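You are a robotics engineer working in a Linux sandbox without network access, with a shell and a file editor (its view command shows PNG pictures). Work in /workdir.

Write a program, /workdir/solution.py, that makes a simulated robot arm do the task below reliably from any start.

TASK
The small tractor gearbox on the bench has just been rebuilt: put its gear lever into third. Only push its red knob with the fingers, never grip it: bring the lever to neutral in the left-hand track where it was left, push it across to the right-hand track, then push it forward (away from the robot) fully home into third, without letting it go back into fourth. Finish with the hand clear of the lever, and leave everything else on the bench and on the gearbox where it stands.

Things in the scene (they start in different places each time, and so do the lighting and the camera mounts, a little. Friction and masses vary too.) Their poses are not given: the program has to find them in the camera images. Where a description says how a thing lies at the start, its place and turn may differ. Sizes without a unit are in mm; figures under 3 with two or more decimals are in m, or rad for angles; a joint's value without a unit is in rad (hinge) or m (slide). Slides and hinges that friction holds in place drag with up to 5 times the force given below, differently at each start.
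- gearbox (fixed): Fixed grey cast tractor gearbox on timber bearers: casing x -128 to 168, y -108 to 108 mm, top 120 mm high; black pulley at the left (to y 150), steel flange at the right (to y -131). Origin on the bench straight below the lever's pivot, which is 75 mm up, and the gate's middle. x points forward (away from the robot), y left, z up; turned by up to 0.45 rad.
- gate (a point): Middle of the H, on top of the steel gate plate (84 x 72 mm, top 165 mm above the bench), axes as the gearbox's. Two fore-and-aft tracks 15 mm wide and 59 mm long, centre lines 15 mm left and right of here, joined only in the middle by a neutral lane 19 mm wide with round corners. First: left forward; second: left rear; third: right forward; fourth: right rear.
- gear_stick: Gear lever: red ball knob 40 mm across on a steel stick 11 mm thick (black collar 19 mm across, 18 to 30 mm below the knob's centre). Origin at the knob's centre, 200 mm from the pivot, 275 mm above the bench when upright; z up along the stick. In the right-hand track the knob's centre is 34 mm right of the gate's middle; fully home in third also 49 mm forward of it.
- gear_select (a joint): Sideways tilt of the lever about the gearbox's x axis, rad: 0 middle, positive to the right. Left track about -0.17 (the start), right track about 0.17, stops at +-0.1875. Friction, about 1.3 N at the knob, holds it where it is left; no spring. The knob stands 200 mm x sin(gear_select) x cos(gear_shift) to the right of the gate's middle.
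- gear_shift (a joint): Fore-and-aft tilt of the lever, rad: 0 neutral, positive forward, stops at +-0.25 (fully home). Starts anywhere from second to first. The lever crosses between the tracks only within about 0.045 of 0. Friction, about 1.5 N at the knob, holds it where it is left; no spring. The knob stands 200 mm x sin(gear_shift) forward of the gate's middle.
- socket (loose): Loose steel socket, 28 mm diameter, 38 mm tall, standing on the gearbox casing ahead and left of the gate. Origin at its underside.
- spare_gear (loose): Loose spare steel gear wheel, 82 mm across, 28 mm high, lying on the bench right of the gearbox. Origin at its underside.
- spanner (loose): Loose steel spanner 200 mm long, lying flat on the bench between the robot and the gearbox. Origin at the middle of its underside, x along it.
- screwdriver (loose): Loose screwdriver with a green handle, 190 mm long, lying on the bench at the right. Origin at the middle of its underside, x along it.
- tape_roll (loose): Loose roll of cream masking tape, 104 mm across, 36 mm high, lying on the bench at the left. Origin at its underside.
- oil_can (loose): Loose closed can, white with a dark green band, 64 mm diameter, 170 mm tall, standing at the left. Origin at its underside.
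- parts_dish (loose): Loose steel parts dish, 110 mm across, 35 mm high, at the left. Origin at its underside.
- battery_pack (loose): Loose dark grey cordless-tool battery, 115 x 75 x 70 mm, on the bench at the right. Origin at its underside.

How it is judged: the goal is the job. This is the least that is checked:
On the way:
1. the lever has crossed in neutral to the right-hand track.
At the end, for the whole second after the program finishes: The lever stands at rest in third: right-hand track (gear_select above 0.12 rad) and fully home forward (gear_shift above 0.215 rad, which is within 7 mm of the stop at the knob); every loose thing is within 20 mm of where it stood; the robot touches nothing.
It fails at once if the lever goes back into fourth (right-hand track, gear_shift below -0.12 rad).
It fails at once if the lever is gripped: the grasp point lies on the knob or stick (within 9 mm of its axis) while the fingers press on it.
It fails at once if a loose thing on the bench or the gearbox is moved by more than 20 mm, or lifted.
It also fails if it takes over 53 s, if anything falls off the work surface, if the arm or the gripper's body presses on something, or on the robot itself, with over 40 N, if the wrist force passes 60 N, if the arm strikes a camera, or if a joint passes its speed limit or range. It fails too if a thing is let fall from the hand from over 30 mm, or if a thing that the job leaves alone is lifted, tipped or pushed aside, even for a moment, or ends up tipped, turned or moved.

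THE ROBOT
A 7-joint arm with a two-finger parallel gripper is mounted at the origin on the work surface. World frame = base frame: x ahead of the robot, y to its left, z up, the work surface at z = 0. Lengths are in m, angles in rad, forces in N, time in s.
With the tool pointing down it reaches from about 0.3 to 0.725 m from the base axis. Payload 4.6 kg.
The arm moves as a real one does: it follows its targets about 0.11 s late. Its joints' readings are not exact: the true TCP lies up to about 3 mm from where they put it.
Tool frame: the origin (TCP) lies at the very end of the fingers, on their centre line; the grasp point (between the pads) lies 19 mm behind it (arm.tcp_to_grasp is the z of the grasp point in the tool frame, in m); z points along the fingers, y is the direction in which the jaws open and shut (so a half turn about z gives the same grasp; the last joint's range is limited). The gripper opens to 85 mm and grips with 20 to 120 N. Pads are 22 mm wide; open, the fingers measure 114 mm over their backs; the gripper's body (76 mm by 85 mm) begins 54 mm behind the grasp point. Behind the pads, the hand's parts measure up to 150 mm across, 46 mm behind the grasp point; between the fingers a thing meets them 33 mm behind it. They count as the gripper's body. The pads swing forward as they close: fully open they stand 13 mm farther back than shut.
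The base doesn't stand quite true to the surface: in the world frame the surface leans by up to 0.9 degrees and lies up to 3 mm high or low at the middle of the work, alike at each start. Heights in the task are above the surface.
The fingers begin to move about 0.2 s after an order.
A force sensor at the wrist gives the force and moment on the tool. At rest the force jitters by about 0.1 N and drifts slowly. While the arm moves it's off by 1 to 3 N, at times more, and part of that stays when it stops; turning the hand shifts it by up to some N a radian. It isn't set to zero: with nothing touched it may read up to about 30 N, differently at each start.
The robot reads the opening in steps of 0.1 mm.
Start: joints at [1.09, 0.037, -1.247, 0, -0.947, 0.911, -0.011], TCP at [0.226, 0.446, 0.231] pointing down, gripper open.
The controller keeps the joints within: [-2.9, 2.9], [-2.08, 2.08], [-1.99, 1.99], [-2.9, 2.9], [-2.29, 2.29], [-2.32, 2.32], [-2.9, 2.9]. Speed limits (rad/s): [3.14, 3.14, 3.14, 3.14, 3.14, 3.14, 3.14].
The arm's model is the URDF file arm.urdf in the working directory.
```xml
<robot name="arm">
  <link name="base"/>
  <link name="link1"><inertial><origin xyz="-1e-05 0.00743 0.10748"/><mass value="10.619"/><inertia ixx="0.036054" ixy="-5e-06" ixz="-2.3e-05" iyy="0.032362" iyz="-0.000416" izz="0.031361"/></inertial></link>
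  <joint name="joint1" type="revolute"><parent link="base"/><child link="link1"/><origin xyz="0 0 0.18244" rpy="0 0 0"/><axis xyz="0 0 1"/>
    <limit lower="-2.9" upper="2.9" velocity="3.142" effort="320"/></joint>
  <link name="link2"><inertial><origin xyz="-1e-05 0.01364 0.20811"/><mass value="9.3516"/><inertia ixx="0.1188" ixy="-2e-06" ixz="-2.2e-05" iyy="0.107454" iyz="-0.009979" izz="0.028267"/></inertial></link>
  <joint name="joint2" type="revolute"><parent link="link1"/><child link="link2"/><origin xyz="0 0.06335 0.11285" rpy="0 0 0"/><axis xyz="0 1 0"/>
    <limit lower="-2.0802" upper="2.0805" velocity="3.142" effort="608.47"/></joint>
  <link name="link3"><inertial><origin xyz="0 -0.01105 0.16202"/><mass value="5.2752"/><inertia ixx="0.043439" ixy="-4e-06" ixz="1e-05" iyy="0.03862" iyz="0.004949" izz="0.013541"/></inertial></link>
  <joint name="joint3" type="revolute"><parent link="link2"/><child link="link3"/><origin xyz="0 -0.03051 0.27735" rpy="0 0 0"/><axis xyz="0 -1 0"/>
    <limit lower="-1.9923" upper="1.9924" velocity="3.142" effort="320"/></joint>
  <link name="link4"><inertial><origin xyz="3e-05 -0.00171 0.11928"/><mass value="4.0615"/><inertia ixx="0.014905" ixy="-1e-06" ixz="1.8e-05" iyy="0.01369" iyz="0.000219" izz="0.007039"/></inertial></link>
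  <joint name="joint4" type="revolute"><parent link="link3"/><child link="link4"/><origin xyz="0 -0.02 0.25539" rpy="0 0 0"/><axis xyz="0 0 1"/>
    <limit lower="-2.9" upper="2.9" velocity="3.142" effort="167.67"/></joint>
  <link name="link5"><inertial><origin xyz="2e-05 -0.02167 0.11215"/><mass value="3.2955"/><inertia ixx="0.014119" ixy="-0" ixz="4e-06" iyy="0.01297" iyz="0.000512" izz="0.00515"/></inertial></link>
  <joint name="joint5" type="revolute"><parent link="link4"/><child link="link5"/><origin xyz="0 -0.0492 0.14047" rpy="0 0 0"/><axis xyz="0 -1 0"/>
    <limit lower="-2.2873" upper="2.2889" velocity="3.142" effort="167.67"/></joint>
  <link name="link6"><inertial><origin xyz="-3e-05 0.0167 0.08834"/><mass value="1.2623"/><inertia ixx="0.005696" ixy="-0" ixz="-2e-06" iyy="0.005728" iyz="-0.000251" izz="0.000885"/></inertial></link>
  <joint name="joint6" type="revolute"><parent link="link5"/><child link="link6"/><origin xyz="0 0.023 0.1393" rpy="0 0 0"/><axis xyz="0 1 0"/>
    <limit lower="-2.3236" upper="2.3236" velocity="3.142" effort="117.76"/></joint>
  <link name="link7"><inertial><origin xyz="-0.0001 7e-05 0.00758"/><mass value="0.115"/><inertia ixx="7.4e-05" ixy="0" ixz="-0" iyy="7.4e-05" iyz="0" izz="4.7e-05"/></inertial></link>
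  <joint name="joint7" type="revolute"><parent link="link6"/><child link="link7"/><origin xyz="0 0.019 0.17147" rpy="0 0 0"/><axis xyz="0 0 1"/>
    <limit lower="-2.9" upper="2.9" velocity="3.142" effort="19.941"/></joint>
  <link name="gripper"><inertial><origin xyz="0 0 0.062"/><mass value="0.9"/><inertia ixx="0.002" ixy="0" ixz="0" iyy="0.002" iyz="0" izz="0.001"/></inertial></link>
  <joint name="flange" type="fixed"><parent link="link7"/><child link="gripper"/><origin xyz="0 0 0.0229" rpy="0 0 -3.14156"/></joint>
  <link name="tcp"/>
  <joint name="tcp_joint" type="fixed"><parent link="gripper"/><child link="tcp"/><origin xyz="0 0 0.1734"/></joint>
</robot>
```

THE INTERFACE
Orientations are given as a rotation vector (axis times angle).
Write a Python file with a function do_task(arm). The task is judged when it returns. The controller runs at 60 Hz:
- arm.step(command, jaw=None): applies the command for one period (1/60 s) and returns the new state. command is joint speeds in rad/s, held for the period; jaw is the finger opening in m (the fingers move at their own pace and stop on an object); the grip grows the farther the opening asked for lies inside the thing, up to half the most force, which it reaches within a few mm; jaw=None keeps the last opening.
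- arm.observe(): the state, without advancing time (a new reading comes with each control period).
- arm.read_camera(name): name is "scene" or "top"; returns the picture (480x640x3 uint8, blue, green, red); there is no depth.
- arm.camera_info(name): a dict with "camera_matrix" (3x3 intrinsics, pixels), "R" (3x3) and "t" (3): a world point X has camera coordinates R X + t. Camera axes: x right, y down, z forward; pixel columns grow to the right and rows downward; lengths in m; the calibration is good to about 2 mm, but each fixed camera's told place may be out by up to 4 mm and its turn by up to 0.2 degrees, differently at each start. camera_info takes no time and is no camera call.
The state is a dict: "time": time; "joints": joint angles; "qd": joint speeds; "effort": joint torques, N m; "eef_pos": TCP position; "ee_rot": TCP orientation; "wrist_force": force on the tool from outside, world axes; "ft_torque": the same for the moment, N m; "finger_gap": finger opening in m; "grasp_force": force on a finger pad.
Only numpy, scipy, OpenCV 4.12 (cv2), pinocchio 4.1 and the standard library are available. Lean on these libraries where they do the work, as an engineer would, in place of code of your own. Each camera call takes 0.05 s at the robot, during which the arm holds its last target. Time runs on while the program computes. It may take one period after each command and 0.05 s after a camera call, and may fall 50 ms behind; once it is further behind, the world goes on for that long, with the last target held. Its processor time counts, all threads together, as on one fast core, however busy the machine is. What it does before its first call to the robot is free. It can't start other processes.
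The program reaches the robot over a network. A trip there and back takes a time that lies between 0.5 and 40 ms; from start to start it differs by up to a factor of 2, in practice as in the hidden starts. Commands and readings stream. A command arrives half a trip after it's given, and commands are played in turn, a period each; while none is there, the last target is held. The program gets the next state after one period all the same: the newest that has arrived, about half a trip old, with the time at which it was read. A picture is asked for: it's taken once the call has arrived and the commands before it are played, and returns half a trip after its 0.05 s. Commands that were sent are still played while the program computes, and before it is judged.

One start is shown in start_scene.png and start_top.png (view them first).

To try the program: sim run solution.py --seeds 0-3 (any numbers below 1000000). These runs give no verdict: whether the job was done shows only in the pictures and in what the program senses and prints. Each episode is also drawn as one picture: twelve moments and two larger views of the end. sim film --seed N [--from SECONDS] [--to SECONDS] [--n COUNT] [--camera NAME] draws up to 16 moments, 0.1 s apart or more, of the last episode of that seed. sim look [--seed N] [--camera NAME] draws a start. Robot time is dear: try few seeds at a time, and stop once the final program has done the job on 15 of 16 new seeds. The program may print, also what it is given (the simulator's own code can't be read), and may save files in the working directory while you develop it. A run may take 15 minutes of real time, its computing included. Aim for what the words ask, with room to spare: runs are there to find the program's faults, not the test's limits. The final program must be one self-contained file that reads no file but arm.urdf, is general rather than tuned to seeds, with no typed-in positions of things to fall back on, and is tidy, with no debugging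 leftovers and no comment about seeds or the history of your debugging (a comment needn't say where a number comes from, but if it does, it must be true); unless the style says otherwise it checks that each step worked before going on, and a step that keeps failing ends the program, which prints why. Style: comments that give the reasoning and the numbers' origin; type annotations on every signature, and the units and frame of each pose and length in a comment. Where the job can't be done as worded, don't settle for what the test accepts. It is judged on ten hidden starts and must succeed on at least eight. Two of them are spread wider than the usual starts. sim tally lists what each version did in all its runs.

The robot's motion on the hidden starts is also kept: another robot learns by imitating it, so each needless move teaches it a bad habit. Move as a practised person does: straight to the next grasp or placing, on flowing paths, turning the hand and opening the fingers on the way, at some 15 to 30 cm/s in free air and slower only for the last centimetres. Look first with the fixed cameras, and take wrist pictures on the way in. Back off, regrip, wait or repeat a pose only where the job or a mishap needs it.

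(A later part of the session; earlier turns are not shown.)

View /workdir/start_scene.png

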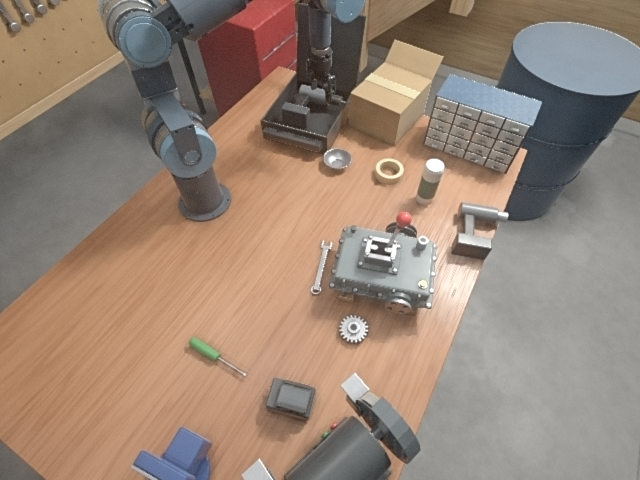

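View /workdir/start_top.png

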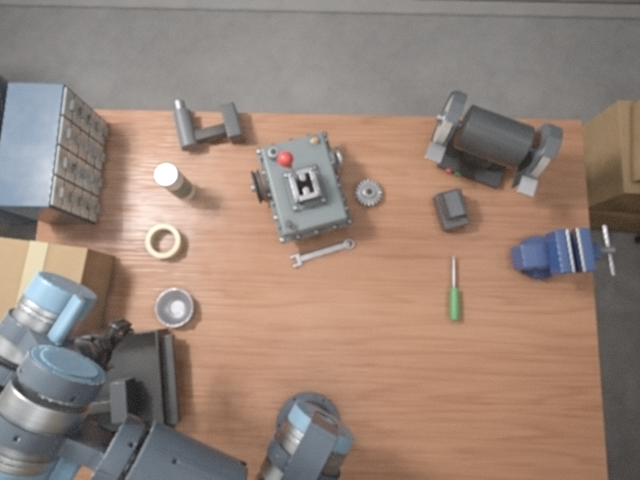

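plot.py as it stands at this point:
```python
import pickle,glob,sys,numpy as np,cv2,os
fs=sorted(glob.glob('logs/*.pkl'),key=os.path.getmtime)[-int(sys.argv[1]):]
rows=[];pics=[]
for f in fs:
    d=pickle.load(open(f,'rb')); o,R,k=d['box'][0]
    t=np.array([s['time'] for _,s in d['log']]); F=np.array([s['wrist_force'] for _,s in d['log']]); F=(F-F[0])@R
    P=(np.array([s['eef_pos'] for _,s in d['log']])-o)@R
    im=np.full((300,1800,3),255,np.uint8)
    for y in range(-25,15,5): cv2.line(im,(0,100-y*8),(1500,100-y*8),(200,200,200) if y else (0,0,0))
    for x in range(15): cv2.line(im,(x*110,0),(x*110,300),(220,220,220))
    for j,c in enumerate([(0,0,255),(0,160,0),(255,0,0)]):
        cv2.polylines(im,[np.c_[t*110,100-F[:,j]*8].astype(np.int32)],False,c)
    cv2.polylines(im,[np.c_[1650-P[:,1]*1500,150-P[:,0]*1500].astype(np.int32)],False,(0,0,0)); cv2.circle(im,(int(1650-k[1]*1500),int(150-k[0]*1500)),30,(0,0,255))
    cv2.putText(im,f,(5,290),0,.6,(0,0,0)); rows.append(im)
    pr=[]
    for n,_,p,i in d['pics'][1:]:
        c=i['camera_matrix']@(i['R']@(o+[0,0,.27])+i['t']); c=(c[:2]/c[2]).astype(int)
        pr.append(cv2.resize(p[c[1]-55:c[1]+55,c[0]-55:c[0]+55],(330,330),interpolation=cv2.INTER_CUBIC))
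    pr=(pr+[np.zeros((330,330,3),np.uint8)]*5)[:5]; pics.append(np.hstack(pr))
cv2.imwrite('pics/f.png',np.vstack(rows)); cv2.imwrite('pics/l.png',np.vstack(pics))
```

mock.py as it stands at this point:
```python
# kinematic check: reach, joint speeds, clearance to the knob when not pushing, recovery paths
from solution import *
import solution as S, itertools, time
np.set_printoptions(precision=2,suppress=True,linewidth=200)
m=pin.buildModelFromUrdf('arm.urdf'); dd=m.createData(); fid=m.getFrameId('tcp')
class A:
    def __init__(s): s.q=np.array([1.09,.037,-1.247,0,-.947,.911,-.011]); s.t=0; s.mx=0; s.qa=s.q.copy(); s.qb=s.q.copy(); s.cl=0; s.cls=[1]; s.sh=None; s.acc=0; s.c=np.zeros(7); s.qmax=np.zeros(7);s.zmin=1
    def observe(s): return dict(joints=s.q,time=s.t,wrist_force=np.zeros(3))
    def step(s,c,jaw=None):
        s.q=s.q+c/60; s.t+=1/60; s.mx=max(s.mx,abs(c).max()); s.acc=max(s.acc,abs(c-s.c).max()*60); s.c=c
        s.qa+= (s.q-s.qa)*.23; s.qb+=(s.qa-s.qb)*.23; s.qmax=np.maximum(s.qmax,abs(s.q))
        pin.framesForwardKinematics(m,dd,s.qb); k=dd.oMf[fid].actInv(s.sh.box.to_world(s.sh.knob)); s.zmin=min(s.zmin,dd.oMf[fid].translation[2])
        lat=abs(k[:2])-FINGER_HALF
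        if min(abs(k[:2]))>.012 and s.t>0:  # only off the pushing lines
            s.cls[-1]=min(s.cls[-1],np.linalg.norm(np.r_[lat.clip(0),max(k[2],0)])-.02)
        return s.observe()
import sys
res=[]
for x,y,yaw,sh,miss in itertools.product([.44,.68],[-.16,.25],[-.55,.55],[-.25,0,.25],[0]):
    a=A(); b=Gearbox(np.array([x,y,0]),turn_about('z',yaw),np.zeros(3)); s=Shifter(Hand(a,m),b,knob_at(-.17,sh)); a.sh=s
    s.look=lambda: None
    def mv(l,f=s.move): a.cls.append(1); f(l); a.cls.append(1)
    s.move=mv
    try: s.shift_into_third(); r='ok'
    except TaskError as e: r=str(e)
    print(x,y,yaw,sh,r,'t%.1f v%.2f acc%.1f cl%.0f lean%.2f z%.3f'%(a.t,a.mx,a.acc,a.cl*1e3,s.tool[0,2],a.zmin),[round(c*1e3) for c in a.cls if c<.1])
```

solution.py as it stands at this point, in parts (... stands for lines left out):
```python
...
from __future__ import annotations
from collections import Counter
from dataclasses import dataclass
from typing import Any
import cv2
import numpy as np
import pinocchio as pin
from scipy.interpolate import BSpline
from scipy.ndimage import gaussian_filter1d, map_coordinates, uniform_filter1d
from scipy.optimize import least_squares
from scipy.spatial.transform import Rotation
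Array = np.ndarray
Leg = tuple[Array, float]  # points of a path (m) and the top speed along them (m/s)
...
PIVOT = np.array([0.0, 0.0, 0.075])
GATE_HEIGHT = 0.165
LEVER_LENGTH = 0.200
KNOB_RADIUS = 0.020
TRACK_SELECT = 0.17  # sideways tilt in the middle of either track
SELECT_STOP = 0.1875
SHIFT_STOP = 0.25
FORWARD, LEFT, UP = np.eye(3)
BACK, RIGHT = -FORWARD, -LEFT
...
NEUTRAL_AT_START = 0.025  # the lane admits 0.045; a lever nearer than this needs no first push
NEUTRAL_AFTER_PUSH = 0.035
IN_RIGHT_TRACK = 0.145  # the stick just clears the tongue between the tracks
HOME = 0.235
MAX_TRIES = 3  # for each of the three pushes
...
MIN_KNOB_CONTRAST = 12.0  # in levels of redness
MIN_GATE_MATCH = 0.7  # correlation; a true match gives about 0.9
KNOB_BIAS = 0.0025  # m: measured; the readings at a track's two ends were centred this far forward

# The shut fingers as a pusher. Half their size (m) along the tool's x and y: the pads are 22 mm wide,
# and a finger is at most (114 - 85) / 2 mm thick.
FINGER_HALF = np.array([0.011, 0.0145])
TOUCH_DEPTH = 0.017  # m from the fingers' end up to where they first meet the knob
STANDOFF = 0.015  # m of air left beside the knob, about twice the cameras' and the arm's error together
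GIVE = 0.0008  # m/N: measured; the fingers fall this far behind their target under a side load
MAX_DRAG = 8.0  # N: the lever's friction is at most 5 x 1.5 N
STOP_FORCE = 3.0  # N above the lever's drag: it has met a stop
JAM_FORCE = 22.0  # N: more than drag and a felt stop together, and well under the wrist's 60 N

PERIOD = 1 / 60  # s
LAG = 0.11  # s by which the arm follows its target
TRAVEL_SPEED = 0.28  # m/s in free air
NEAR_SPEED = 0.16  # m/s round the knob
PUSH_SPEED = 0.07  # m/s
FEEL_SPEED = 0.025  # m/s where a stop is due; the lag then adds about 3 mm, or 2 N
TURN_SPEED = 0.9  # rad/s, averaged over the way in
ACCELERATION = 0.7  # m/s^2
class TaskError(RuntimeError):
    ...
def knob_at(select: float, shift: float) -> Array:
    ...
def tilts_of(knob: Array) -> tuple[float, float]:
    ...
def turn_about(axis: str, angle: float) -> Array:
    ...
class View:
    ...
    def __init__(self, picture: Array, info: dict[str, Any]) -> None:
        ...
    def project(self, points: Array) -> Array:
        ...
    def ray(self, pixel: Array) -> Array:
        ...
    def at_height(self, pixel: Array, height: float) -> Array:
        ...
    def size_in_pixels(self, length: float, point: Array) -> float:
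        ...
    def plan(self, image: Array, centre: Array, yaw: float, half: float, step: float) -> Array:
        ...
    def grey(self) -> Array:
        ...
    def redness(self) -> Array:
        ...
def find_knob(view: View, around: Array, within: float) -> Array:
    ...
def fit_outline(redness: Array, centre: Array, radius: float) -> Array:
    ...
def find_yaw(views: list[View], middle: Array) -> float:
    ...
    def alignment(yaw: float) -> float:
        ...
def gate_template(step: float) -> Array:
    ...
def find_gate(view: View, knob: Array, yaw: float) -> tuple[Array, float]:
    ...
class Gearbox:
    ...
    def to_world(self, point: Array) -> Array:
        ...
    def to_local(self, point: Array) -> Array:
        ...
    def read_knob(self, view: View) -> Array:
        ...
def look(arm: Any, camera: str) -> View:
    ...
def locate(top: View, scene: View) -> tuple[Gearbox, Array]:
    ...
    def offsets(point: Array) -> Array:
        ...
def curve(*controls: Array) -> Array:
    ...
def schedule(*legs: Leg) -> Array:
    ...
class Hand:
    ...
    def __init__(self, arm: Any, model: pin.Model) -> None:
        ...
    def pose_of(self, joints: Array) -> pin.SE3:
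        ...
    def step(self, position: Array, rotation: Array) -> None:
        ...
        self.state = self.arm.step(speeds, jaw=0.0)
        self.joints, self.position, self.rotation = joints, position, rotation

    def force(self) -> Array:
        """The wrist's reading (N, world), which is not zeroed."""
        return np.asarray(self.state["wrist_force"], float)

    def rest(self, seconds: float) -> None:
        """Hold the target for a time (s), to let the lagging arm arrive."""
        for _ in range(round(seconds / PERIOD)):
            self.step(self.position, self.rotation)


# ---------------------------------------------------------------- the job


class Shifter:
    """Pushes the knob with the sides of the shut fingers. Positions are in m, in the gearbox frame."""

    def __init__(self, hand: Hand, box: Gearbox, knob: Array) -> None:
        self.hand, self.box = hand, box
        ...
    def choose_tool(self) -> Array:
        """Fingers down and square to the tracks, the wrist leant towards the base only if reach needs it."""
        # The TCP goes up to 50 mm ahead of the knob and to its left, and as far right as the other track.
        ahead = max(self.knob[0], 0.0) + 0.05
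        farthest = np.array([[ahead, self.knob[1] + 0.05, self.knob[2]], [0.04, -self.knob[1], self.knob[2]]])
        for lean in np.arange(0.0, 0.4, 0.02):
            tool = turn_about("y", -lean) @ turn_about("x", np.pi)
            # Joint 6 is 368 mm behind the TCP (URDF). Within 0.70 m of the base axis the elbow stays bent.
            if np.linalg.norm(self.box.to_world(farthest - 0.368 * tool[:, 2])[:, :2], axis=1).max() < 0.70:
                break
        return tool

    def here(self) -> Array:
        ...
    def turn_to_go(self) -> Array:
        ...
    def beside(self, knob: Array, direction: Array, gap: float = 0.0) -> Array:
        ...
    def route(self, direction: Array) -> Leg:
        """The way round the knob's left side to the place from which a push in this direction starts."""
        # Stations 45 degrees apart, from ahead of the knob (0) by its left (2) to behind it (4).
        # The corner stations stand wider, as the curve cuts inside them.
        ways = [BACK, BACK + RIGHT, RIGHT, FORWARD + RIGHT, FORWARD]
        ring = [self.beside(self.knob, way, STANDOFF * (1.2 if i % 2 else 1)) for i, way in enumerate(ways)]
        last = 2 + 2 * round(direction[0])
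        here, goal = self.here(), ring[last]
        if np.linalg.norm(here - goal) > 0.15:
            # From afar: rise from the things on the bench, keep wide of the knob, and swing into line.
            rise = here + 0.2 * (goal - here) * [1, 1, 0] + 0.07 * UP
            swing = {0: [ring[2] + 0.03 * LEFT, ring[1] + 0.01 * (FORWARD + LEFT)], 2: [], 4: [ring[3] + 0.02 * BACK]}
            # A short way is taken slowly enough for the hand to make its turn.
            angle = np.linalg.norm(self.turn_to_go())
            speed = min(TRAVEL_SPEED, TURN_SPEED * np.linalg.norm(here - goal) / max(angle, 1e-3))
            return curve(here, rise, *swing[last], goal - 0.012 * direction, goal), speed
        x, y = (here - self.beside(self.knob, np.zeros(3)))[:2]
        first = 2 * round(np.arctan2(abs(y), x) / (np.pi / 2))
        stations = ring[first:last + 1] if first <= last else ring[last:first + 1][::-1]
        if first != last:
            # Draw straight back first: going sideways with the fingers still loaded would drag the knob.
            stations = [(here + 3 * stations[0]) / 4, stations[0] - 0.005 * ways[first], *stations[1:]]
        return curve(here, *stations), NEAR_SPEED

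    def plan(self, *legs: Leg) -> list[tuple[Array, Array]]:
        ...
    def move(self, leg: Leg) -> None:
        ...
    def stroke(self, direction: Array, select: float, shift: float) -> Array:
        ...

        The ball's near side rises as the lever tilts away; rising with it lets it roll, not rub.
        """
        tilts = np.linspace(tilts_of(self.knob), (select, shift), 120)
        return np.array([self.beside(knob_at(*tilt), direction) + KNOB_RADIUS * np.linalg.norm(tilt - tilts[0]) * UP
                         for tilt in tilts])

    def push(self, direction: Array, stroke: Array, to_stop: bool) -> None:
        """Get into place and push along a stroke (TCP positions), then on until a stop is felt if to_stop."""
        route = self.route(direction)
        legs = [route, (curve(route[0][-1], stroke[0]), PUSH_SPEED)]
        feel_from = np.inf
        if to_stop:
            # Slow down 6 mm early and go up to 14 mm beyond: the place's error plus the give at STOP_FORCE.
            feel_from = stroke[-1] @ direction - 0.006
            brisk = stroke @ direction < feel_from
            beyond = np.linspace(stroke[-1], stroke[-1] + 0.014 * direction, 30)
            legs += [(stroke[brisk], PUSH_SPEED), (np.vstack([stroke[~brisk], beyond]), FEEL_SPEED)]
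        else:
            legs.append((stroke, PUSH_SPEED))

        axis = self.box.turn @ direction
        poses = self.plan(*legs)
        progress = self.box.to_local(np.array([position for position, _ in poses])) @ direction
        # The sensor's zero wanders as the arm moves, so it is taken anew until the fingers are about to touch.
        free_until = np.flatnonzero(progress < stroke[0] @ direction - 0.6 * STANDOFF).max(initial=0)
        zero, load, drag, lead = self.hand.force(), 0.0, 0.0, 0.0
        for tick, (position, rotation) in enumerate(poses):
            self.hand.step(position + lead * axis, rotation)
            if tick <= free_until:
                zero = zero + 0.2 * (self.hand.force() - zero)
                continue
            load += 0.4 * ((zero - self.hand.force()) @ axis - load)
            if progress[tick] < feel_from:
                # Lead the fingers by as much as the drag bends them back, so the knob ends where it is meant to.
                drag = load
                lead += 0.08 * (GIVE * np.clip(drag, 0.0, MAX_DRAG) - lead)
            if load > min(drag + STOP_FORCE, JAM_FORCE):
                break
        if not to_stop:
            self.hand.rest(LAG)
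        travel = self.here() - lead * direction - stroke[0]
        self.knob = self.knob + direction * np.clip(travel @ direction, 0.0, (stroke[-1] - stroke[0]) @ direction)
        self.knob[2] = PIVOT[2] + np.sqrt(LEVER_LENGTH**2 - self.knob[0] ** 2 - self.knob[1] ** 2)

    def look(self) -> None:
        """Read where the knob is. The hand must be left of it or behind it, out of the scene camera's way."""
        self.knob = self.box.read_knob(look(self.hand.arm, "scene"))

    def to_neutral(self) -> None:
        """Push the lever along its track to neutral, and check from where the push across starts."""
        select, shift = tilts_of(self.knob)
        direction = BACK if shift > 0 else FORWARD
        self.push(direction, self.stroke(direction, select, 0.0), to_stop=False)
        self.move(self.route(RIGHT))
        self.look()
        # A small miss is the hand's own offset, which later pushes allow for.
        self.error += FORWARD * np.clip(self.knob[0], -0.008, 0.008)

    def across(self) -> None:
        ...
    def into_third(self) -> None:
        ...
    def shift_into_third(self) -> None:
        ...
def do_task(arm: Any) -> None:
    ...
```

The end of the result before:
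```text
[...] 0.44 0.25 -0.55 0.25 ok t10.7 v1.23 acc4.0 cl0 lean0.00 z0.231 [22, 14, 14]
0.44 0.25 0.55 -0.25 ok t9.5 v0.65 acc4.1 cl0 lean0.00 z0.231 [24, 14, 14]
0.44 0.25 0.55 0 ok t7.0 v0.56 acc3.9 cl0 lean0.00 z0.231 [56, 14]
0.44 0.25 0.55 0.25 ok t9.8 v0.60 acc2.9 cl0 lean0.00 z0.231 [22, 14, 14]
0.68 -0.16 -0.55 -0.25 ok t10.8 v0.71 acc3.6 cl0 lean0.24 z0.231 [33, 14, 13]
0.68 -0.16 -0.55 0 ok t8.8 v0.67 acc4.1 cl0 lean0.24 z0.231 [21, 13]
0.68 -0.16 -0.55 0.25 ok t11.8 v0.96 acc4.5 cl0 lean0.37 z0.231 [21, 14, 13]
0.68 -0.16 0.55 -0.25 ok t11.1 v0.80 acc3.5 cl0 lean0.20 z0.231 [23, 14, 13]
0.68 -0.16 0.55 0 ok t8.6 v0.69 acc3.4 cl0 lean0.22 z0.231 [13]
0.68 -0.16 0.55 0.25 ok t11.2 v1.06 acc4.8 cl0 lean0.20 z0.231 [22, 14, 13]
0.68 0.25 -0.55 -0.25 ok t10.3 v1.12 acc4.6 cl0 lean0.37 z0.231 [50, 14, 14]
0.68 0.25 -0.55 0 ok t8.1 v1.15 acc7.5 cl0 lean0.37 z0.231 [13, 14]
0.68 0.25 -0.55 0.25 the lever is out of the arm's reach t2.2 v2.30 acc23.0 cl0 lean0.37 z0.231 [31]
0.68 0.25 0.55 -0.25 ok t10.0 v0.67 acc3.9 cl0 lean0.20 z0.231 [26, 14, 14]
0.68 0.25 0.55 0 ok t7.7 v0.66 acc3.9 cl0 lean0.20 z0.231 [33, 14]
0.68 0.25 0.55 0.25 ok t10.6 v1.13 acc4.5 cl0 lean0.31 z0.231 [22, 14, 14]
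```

```bash
cd /workdir; python3 - <<'E'
s=open('solution.py').read()
a='''        for lean in np.arange(0.0, 0.4, 0.02):
            tool = turn_about("y", -lean) @ turn_about("x", np.pi)
'''
assert a in s
s=s.replace(a,'''        axis = np.cross(self.knob - self.box.to_local(np.zeros(3)), UP)
        for lean in np.arange(0.0, 0.4, 0.02):
            tool = pin.exp3(lean * axis / np.linalg.norm(axis)) @ turn_about("x", np.pi)
''')
open('solution.py','w').write(s)
E
python3 mock.py | tail -12; cat solution.py wrap.txt > dev.py; sim run dev.py --seeds 4-9 | grep -v drawn; python3 plot.py 6
```

View /workdir/pics/f.png

```text
0.68 -0.16 -0.55 -0.25 ok t10.8 v0.71 acc3.6 cl0 lean0.20 z0.231 [35, 14, 13]
0.68 -0.16 -0.55 0 ok t8.8 v0.71 acc4.3 cl0 lean0.20 z0.231 [22, 13]
0.68 -0.16 -0.55 0.25 ok t11.8 v1.03 acc4.8 cl0 lean0.31 z0.231 [22, 14, 14]
0.68 -0.16 0.55 -0.25 ok t11.1 v0.67 acc3.4 cl0 lean0.10 z0.231 [23, 14, 13]
0.68 -0.16 0.55 0 ok t8.6 v0.59 acc3.4 cl0 lean0.10 z0.231 [13]
0.68 -0.16 0.55 0.25 ok t11.2 v1.05 acc5.0 cl0 lean0.11 z0.231 [22, 14, 13]
0.68 0.25 -0.55 -0.25 ok t10.3 v1.00 acc3.9 cl0 lean0.18 z0.231 [45, 14, 14, 32]
0.68 0.25 -0.55 0 ok t8.1 v1.03 acc5.6 cl0 lean0.20 z0.231 [14, 14, 33]
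0.68 0.25 -0.55 0.25 ok t11.1 v1.15 acc6.5 cl0 lean0.24 z0.231 [22, 14, 14, 28]
0.68 0.25 0.55 -0.25 ok t10.0 v0.67 acc3.9 cl0 lean0.20 z0.231 [26, 14, 14]
0.68 0.25 0.55 0 ok t7.7 v0.66 acc3.9 cl0 lean0.20 z0.231 [34, 14]
0.68 0.25 0.55 0.25 ok t10.6 v1.11 acc4.4 cl0 lean0.31 z0.231 [22, 14, 14]
seed 4: ran (13.4 s, 0.06 s of it while the program computed)
  peaks (forces smoothed over 0.04 s; joint_speed as a share of its limit): {'wrist_N': 13.44, 'joint_speed': 0.2}
  printed:
    start [559.1 -74.7   0.5] [-12.8  35.1 271.6] yaw -0.38 lean 0.00
    look t=4.2 [ -7.6  33.8 272. ]
    look t=6.6 [  1.   33.8 272.1]
    look t=9.8 [  1.1 -39.3 271.1]
    look t=12.0 [ 52.  -38.2 264.3]
    The lever is in third: select 0.199, shift 0.263 rad.
    log 559_-74
seed 5: ran (10.5 s, 0.05 s of it while the program computed)
  peaks (forces smoothed over 0.04 s; joint_speed as a share of its limit): {'wrist_N': 15.1, 'joint_speed': 0.24}
  printed:
    start [537.6 141.   -0.2] [-11.   36.4 271.5] yaw -0.20 lean 0.00
    look t=3.6 [ -2.9  36.3 271.7]
    look t=6.8 [ -2.  -37.3 271.5]
    look t=9.2 [ 53.8 -36.1 264.2]
    The lever is in third: select 0.189, shift 0.273 rad.
    log 537_141
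seed 6: ran (11.37 s, 0.05 s of it while the program computed)
  peaks (forces smoothed over 0.04 s; joint_speed as a share of its limit): {'wrist_N': 9.71, 'joint_speed': 0.28}
  printed:
    start [633.2  60.4  -0.5] [ 11.2  34.3 271.6] yaw -0.12 lean 0.06
    look t=4.5 [ -0.6  34.3 272. ]
    look t=7.6 [  1.2 -37.8 271.4]
    look t=10.0 [ 50.2 -35.8 265.3]
    The lever is in third: select 0.186, shift 0.254 rad.
    log 633_60
seed 7: ran (11.73 s, 0.05 s of it while the program computed)
  peaks (forces smoothed over 0.04 s; joint_speed as a share of its limit): {'wrist_N': 15.26, 'joint_speed': 0.27}
  printed:
    start [596.8 144.4  -1.3] [ 34.7  37.1 268. ] yaw -0.25 lean 0.09
    look t=4.8 [ -2.3  40.2 270.9]
    look t=8.1 [ -0.8 -34.5 272. ]
    look t=10.4 [ 49.6 -34.6 265.6]
    The lever is in third: select 0.179, shift 0.251 rad.
    log 596_144
seed 8: ran (10.35 s, 0.05 s of it while the program computed)
  peaks (forces smoothed over 0.04 s; joint_speed as a share of its limit): {'wrist_N': 10.36, 'joint_speed': 0.2}
  printed:
    start [506.1 108.4  -1.6] [-10.9  32.4 272.2] yaw 0.25 lean 0.00
    look t=3.6 [  1.3  30.9 272.6]
    look t=6.6 [  2.7 -41.8 270.6]
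    look t=9.0 [ 51.7 -39.5 264.1]
    The lever is in third: select 0.206, shift 0.262 rad.
    log 506_108
seed 9: ran (11.63 s, 0.05 s of it while the program computed)
  peaks (forces smoothed over 0.04 s; joint_speed as a share of its limit): {'wrist_N': 12.38, 'joint_speed': 0.19}
  printed:
    start [516.2 -20.8   1.6] [ 40.   32.6 267.7] yaw 0.24 lean 0.00
    look t=4.7 [  4.3  33.7 272.1]
    look t=8.0 [  5.2 -38.7 271.2]
    look t=10.3 [ 51.6 -37.1 264.6]
    The lever is in third: select 0.193, shift 0.261 rad.
    log 516_-20
6 run
```

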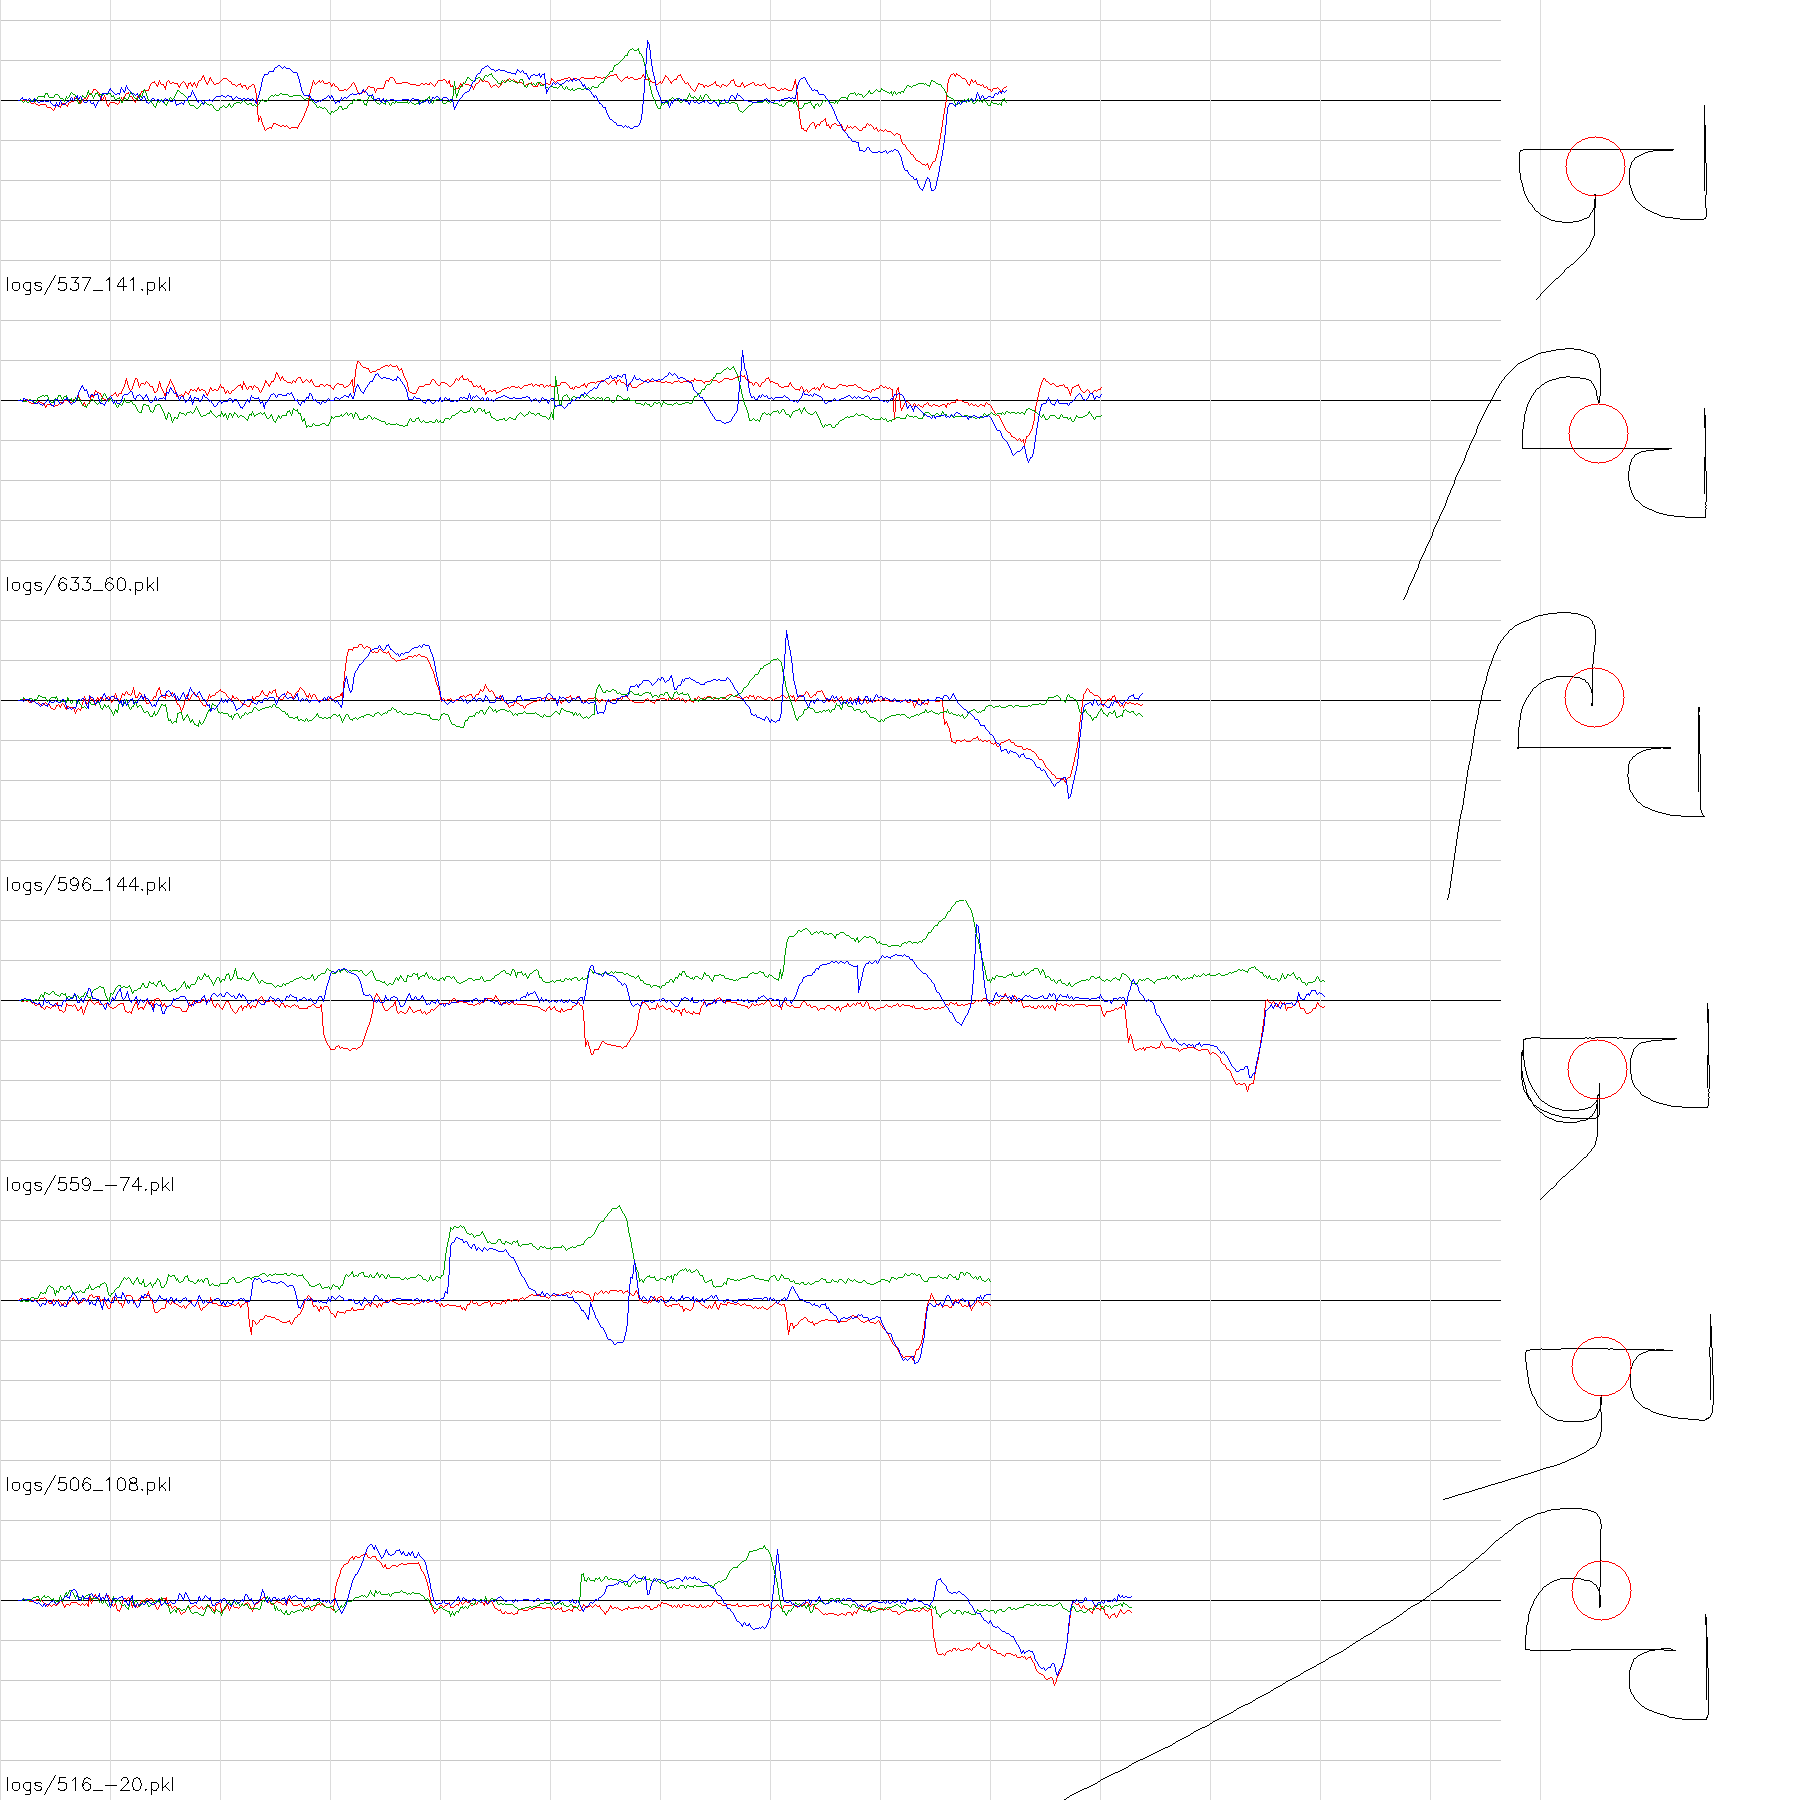

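```bash
cd /workdir; cat > t6.py <<'E'
import pickle,glob,sys,os
from solution import *
np.set_printoptions(precision=1,suppress=True,linewidth=220)
for f in sorted(glob.glob('logs/*.pkl'),key=os.path.getmtime)[-int(sys.argv[1]):]:
    d=pickle.load(open(f,'rb')); o,R,k=d['box'][0]
    vs=[View(p,i) for n,_,p,i in d['pics']]; b,k=locate(vs[0],vs[1]); k1=b.read_knob(vs[2]); n=d['pics'][2][1]
    if abs(k[0])<.005: continue
    sg=-np.sign(k[0])
    F=np.array([s['wrist_force'] for _,s in d['log']])@R; P=(np.array([s['eef_pos'] for _,s in d['log']])-o)@R
    T=Rotation.from_rotvec(d['log'][n][1]['ee_rot']).as_matrix(); off=R.T@T@[sg*.031,0,-.017]
    p=(P+off-k)[:n,0]*sg*1e3; near=np.abs((P+off-k)[:n,1])<.006; e=np.argmax(np.where(near,p,-99)); i0=e
    while p[i0]>-13: i0-=1
    L=-(F[:,0]-F[i0-4:i0+1,0].mean())*sg
    print(f,'start %.1f result(along) %.1f handend %.1f  Fend %.1f lost %.1f'%(k[0]*1e3,k1[0]*sg*1e3,p[e]-abs(k[0])*1e3,L[e-6],p[e]-abs(k1[0]-k[0])*1e3), ' F(p=-8..8)',np.interp(np.arange(-8,9),p[i0:e],L[i0:e]))
E
python3 t6.py 6
```

```text
logs/537_141.pkl start -11.0 result(along) -2.9 handend 1.6  Fend 5.6 lost 4.5  F(p=-8..8) [0.8 0.6 0.5 0.8 0.9 0.7 0.5 0.4 0.5 1.2 3.3 4.8 4.7 5.5 6.  6.1 5.9]
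logs/633_60.pkl start 11.2 result(along) 0.6 handend 0.3  Fend 2.7 lost -0.3  F(p=-8..8) [ 0.2 -0.  -0.1  0.1  0.2  0.4  0.8 -0.4  1.1  2.6  3.   2.8  2.5  2.4  2.4  2.3  2.1]
logs/596_144.pkl start 34.7 result(along) 2.3 handend 2.6  Fend 5.1 lost 0.2  F(p=-8..8) [0.1 0.  0.2 0.3 0.3 0.4 0.7 0.4 1.8 4.2 5.8 6.3 6.2 6.3 6.5 6.5 6.5]
logs/559_-74.pkl start -12.8 result(along) -7.6 handend 0.6  Fend 5.2 lost 8.2  F(p=-8..8) [ 0.3  0.3  0.3  0.3  0.2 -0.   0.  -0.1 -0.1  0.   0.1  0.2  0.1 -0.2  2.5  4.   4.6]
logs/506_108.pkl start -10.9 result(along) 1.3 handend 0.7  Fend 1.5 lost -0.6  F(p=-8..8) [-0.1  0.  -0.1 -0.2 -0.4 -0.5  1.6  3.1  2.6  1.8  2.1  2.2  2.   1.8  1.7  1.5  1.3]
logs/516_-20.pkl start 40.0 result(along) -4.3 handend 2.8  Fend 5.2 lost 7.1  F(p=-8..8) [-0.1  0.1  0.3  0.1  0.1  0.2  0.  -0.2 -0.2 -0.2 -0.3 -0.5  0.7  2.6  3.4  4.2  4.8]
```

```bash
cd /workdir; python3 - <<'E'
s=open('solution.py').read()
def rep(a,b):
    global s
    assert s.count(a)==1,a
    s=s.replace(a,b)
a=s.index("    def push(self"); b=s.index("    def look(self) -> None")
s=s[:a]+'''    def push(self, direction: Array, stroke: Array, to_stop: bool) -> float:
        """Get into place and push along a stroke (TCP positions), then on until a stop is felt if to_stop.

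        Returns how much later (m) than expected the fingers met the knob, or 0 if that was not felt.
        """
        route = self.route(direction)
        legs = [route, (curve(route[0][-1], stroke[0]), PUSH_SPEED)]
        touch_at, end_at = stroke[[0, -1]] @ direction
        if to_stop:
            # Slow down 6 mm early and go up to 14 mm beyond: the place's error plus the give at STOP_FORCE.
            feel_from = end_at - 0.006
            brisk = stroke @ direction < feel_from
            beyond = np.linspace(stroke[-1], stroke[-1] + 0.014 * direction, 30)
            poses = self.plan(*legs, (stroke[brisk], PUSH_SPEED), (np.vstack([stroke[~brisk], beyond]), FEEL_SPEED))
        else:
            feel_from = np.inf
            poses = self.plan(*legs, (stroke, PUSH_SPEED))
            poses += poses[-1:] * round(2 * LAG / PERIOD)  # for the lead, and then the arm, to arrive

        axis = self.box.turn @ direction
        progress = self.box.to_local(np.array([position for position, _ in poses])) @ direction
        free_until = np.flatnonzero(progress < touch_at - 0.6 * STANDOFF).max(initial=0)
        zero, loads = self.hand.force(), [0.0] * 5
        late, drag, lead = 0.0, 0.0, 0.0
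        for tick, (position, rotation) in enumerate(poses):
            self.hand.step(position + lead * axis, rotation)
            if tick <= free_until:
                # The sensor's zero wanders as the arm moves, so it is renewed until just before the touch.
                zero = zero + 0.2 * (self.hand.force() - zero)
                continue
            load = loads[-1] + 0.5 * ((zero - self.hand.force()) @ axis - loads[-1])
            loads.append(load)
            past_touch = self.box.to_local(self.hand.state["eef_pos"]) @ direction - touch_at
            if not late and abs(past_touch) < TOUCH_WINDOW and min(load, load - loads[-5]) > TOUCH_FORCE:
                late = past_touch
            if progress[tick] < feel_from:
                # Lead the plan by the touch's lateness and by the fingers' give, so the knob goes the full way.
                drag = load
                wanted = late + GIVE * np.clip(drag, 0.0, MAX_DRAG)
                lead += min(0.15 * (wanted - lead), 0.5 * PUSH_SPEED * PERIOD)
            if load > min(drag + STOP_FORCE, JAM_FORCE):
                break

        # Until the camera is asked, the knob is taken to have gone as far as the fingers did.
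        travel = np.clip(progress[tick], touch_at, end_at) - touch_at
        self.knob = self.knob + travel * direction
        self.knob[2] = PIVOT[2] + np.sqrt(LEVER_LENGTH**2 - self.knob[0] ** 2 - self.knob[1] ** 2)
        return late

'''+s[b:]
rep("GIVE = 0.0008  # m/N: measured; the fingers fall this far","GIVE = 0.0007  # m/N: measured; the fingers fall about this far")
rep("MAX_DRAG =","TOUCH_FORCE = 1.1  # N gained within four periods; the lever drags with at least 1.3 N\nTOUCH_WINDOW = 0.009  # m either side of the expected touch, in which such a rise is the knob\nMAX_DRAG =")
rep('''        self.push(direction, self.stroke(direction, select, 0.0), to_stop=False)
''','''        late = self.push(direction, self.stroke(direction, select, 0.0), to_stop=False)
        self.error -= late * direction
''')
rep('''        # A small miss is the hand's own offset, which later pushes allow for.
        self.error += FORWARD * np.clip(self.knob[0], -0.008, 0.008)
''','''        if not late:
            # With no touch felt, the miss itself tells the hand's offset.
            self.error += FORWARD * np.clip(self.knob[0], -TOUCH_WINDOW, TOUCH_WINDOW)
''')
rep('''            stations = [(here + 3 * stations[0]) / 4, stations[0] - 0.005 * ways[first], *stations[1:]]
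''','''            back = ways[first] * ((stations[0] - here) @ ways[first] - 0.005)
            stations = [here + 0.6 * back, here + back, *stations[1:]]
''')
rep("Draw straight back first: going sideways with","Draw straight back first: turning off with")
a=s.index("    def rest(self"); b=s.index("\n# ---------------------------------------------------------------- the job")
s=s[:a]+s[b:]
open('solution.py','w').write(s)
E
cat >> wrap.txt <<'E'
_ps=Shifter.push
def _push(s,*a,**k):
    r=_ps(s,*a,**k); print('   late %.1f'%(r*1e3)); return r
Shifter.push=_push
E
sed -i 's/wrist_force=np.zeros(3))/wrist_force=np.zeros(3),eef_pos=np.zeros(3))/' mock.py; python3 mock.py | sed -n '1,3p;19,21p'
cat solution.py wrap.txt > dev.py; sim run dev.py --seeds 4,9,10,11,12,13 | grep -v drawn; python3 plot.py 6
```

View /workdir/pics/f.png

```text
0.44 -0.16 -0.55 -0.25 ok t10.5 v0.80 acc2.7 cl0 lean0.00 z0.231 [30, 14, 13]
0.44 -0.16 -0.55 0 ok t8.3 v0.70 acc2.7 cl0 lean0.00 z0.231 [26, 13]
0.44 -0.16 -0.55 0.25 ok t11.3 v0.67 acc2.7 cl0 lean0.00 z0.231 [22, 14, 13]
0.68 0.25 -0.55 -0.25 ok t10.4 v1.00 acc3.7 cl0 lean0.18 z0.231 [45, 14, 13, 32]
0.68 0.25 -0.55 0 ok t8.1 v1.03 acc5.6 cl0 lean0.20 z0.231 [14, 13, 33]
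0.68 0.25 -0.55 0.25 ok t11.1 v1.15 acc6.5 cl0 lean0.24 z0.231 [22, 14, 13, 28]
seed 4: ran (10.89 s, 0.06 s of it while the program computed)
  peaks (forces smoothed over 0.04 s; joint_speed as a share of its limit): {'wrist_N': 13.79, 'joint_speed': 0.2}
  printed:
    start [559.1 -74.7   0.5] [-12.8  35.1 271.6] yaw -0.38 lean 0.00
       late 6.3
    look t=4.3 [  0.4  34.2 272. ]
       late 5.1
    look t=7.2 [  0.4 -39.  271.2]
       late -0.9
    look t=9.5 [ 52.2 -38.1 264.3]
    The lever is in third: select 0.199, shift 0.264 rad.
    log 559_-74
seed 9: ran (11.4 s, 0.05 s of it while the program computed)
  peaks (forces smoothed over 0.04 s; joint_speed as a share of its limit): {'wrist_N': 13.41, 'joint_speed': 0.19}
  printed:
    start [516.2 -20.8   1.6] [ 40.   32.6 267.7] yaw 0.24 lean 0.00
       late 5.7
    look t=4.8 [ -0.8  33.7 272.1]
       late 5.1
    look t=7.8 [ -0.1 -39.3 271.1]
       late 5.6
    look t=10.1 [ 52.  -37.  264.5]
    The lever is in third: select 0.193, shift 0.263 rad.
    log 516_-20
seed 10: ran (11.22 s, 0.05 s of it while the program computed)
  peaks (forces smoothed over 0.04 s; joint_speed as a share of its limit): {'wrist_N': 10.2, 'joint_speed': 0.2}
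  printed:
    start [587.4 -77.3   0.1] [-35.8  34.6 269.2] yaw -0.32 lean 0.00
       late 1.4
    look t=4.6 [  1.9  34.5 272. ]
       late 6.8
    look t=7.6 [  2.5 -38.6 271.2]
       late -0.0
    look t=9.9 [ 51.1 -37.9 264.6]
    The lever is in third: select 0.197, shift 0.258 rad.
    log 587_-77
seed 11: ran (11.85 s, 0.05 s of it while the program computed)
  peaks (forces smoothed over 0.04 s; joint_speed as a share of its limit): {'wrist_N': 14.13, 'joint_speed': 0.27}
  printed:
    start [608.1  47.1  -1.2] [ 40.1  36.2 267.1] yaw -0.43 lean 0.09
       late -4.0
    look t=5.2 [  1.7  35.8 271.8]
       late 3.7
    look t=8.2 [  2.9 -38.1 271.3]
       late 0.0
    look t=10.5 [ 51.7 -37.4 264.6]
    The lever is in third: select 0.195, shift 0.262 rad.
    log 608_47
seed 12: ran (10.48 s, 0.05 s of it while the program computed)
  peaks (forces smoothed over 0.04 s; joint_speed as a share of its limit): {'wrist_N': 13.22, 'joint_speed': 0.27}
  printed:
    start [596.7 198.1  -1.9] [-26.6  35.8 270.3] yaw -0.30 lean 0.05
       late 0.9
    look t=4.0 [  3.2  35.7 271.8]
       late 8.2
    look t=6.9 [  3.8 -36.4 271.6]
       late -0.7
    look t=9.1 [ 51.7 -35.2 265. ]
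    The lever is in third: select 0.183, shift 0.261 rad.
    log 596_198
seed 13: ran (11.38 s, 0.05 s of it while the program computed)
  peaks (forces smoothed over 0.04 s; joint_speed as a share of its limit): {'wrist_N': 14.3, 'joint_speed': 0.2}
  printed:
    start [499.9 105.    0.2] [ 41.6  36.  266.7] yaw -0.22 lean 0.00
       late 2.1
    look t=4.8 [ -0.5  36.  271.7]
       late 4.5
    look t=7.8 [  0.5 -38.  271.3]
       late 3.7
    look t=10.0 [ 51.  -37.8 264.7]
    The lever is in third: select 0.197, shift 0.258 rad.
    log 499_105
6 run
```

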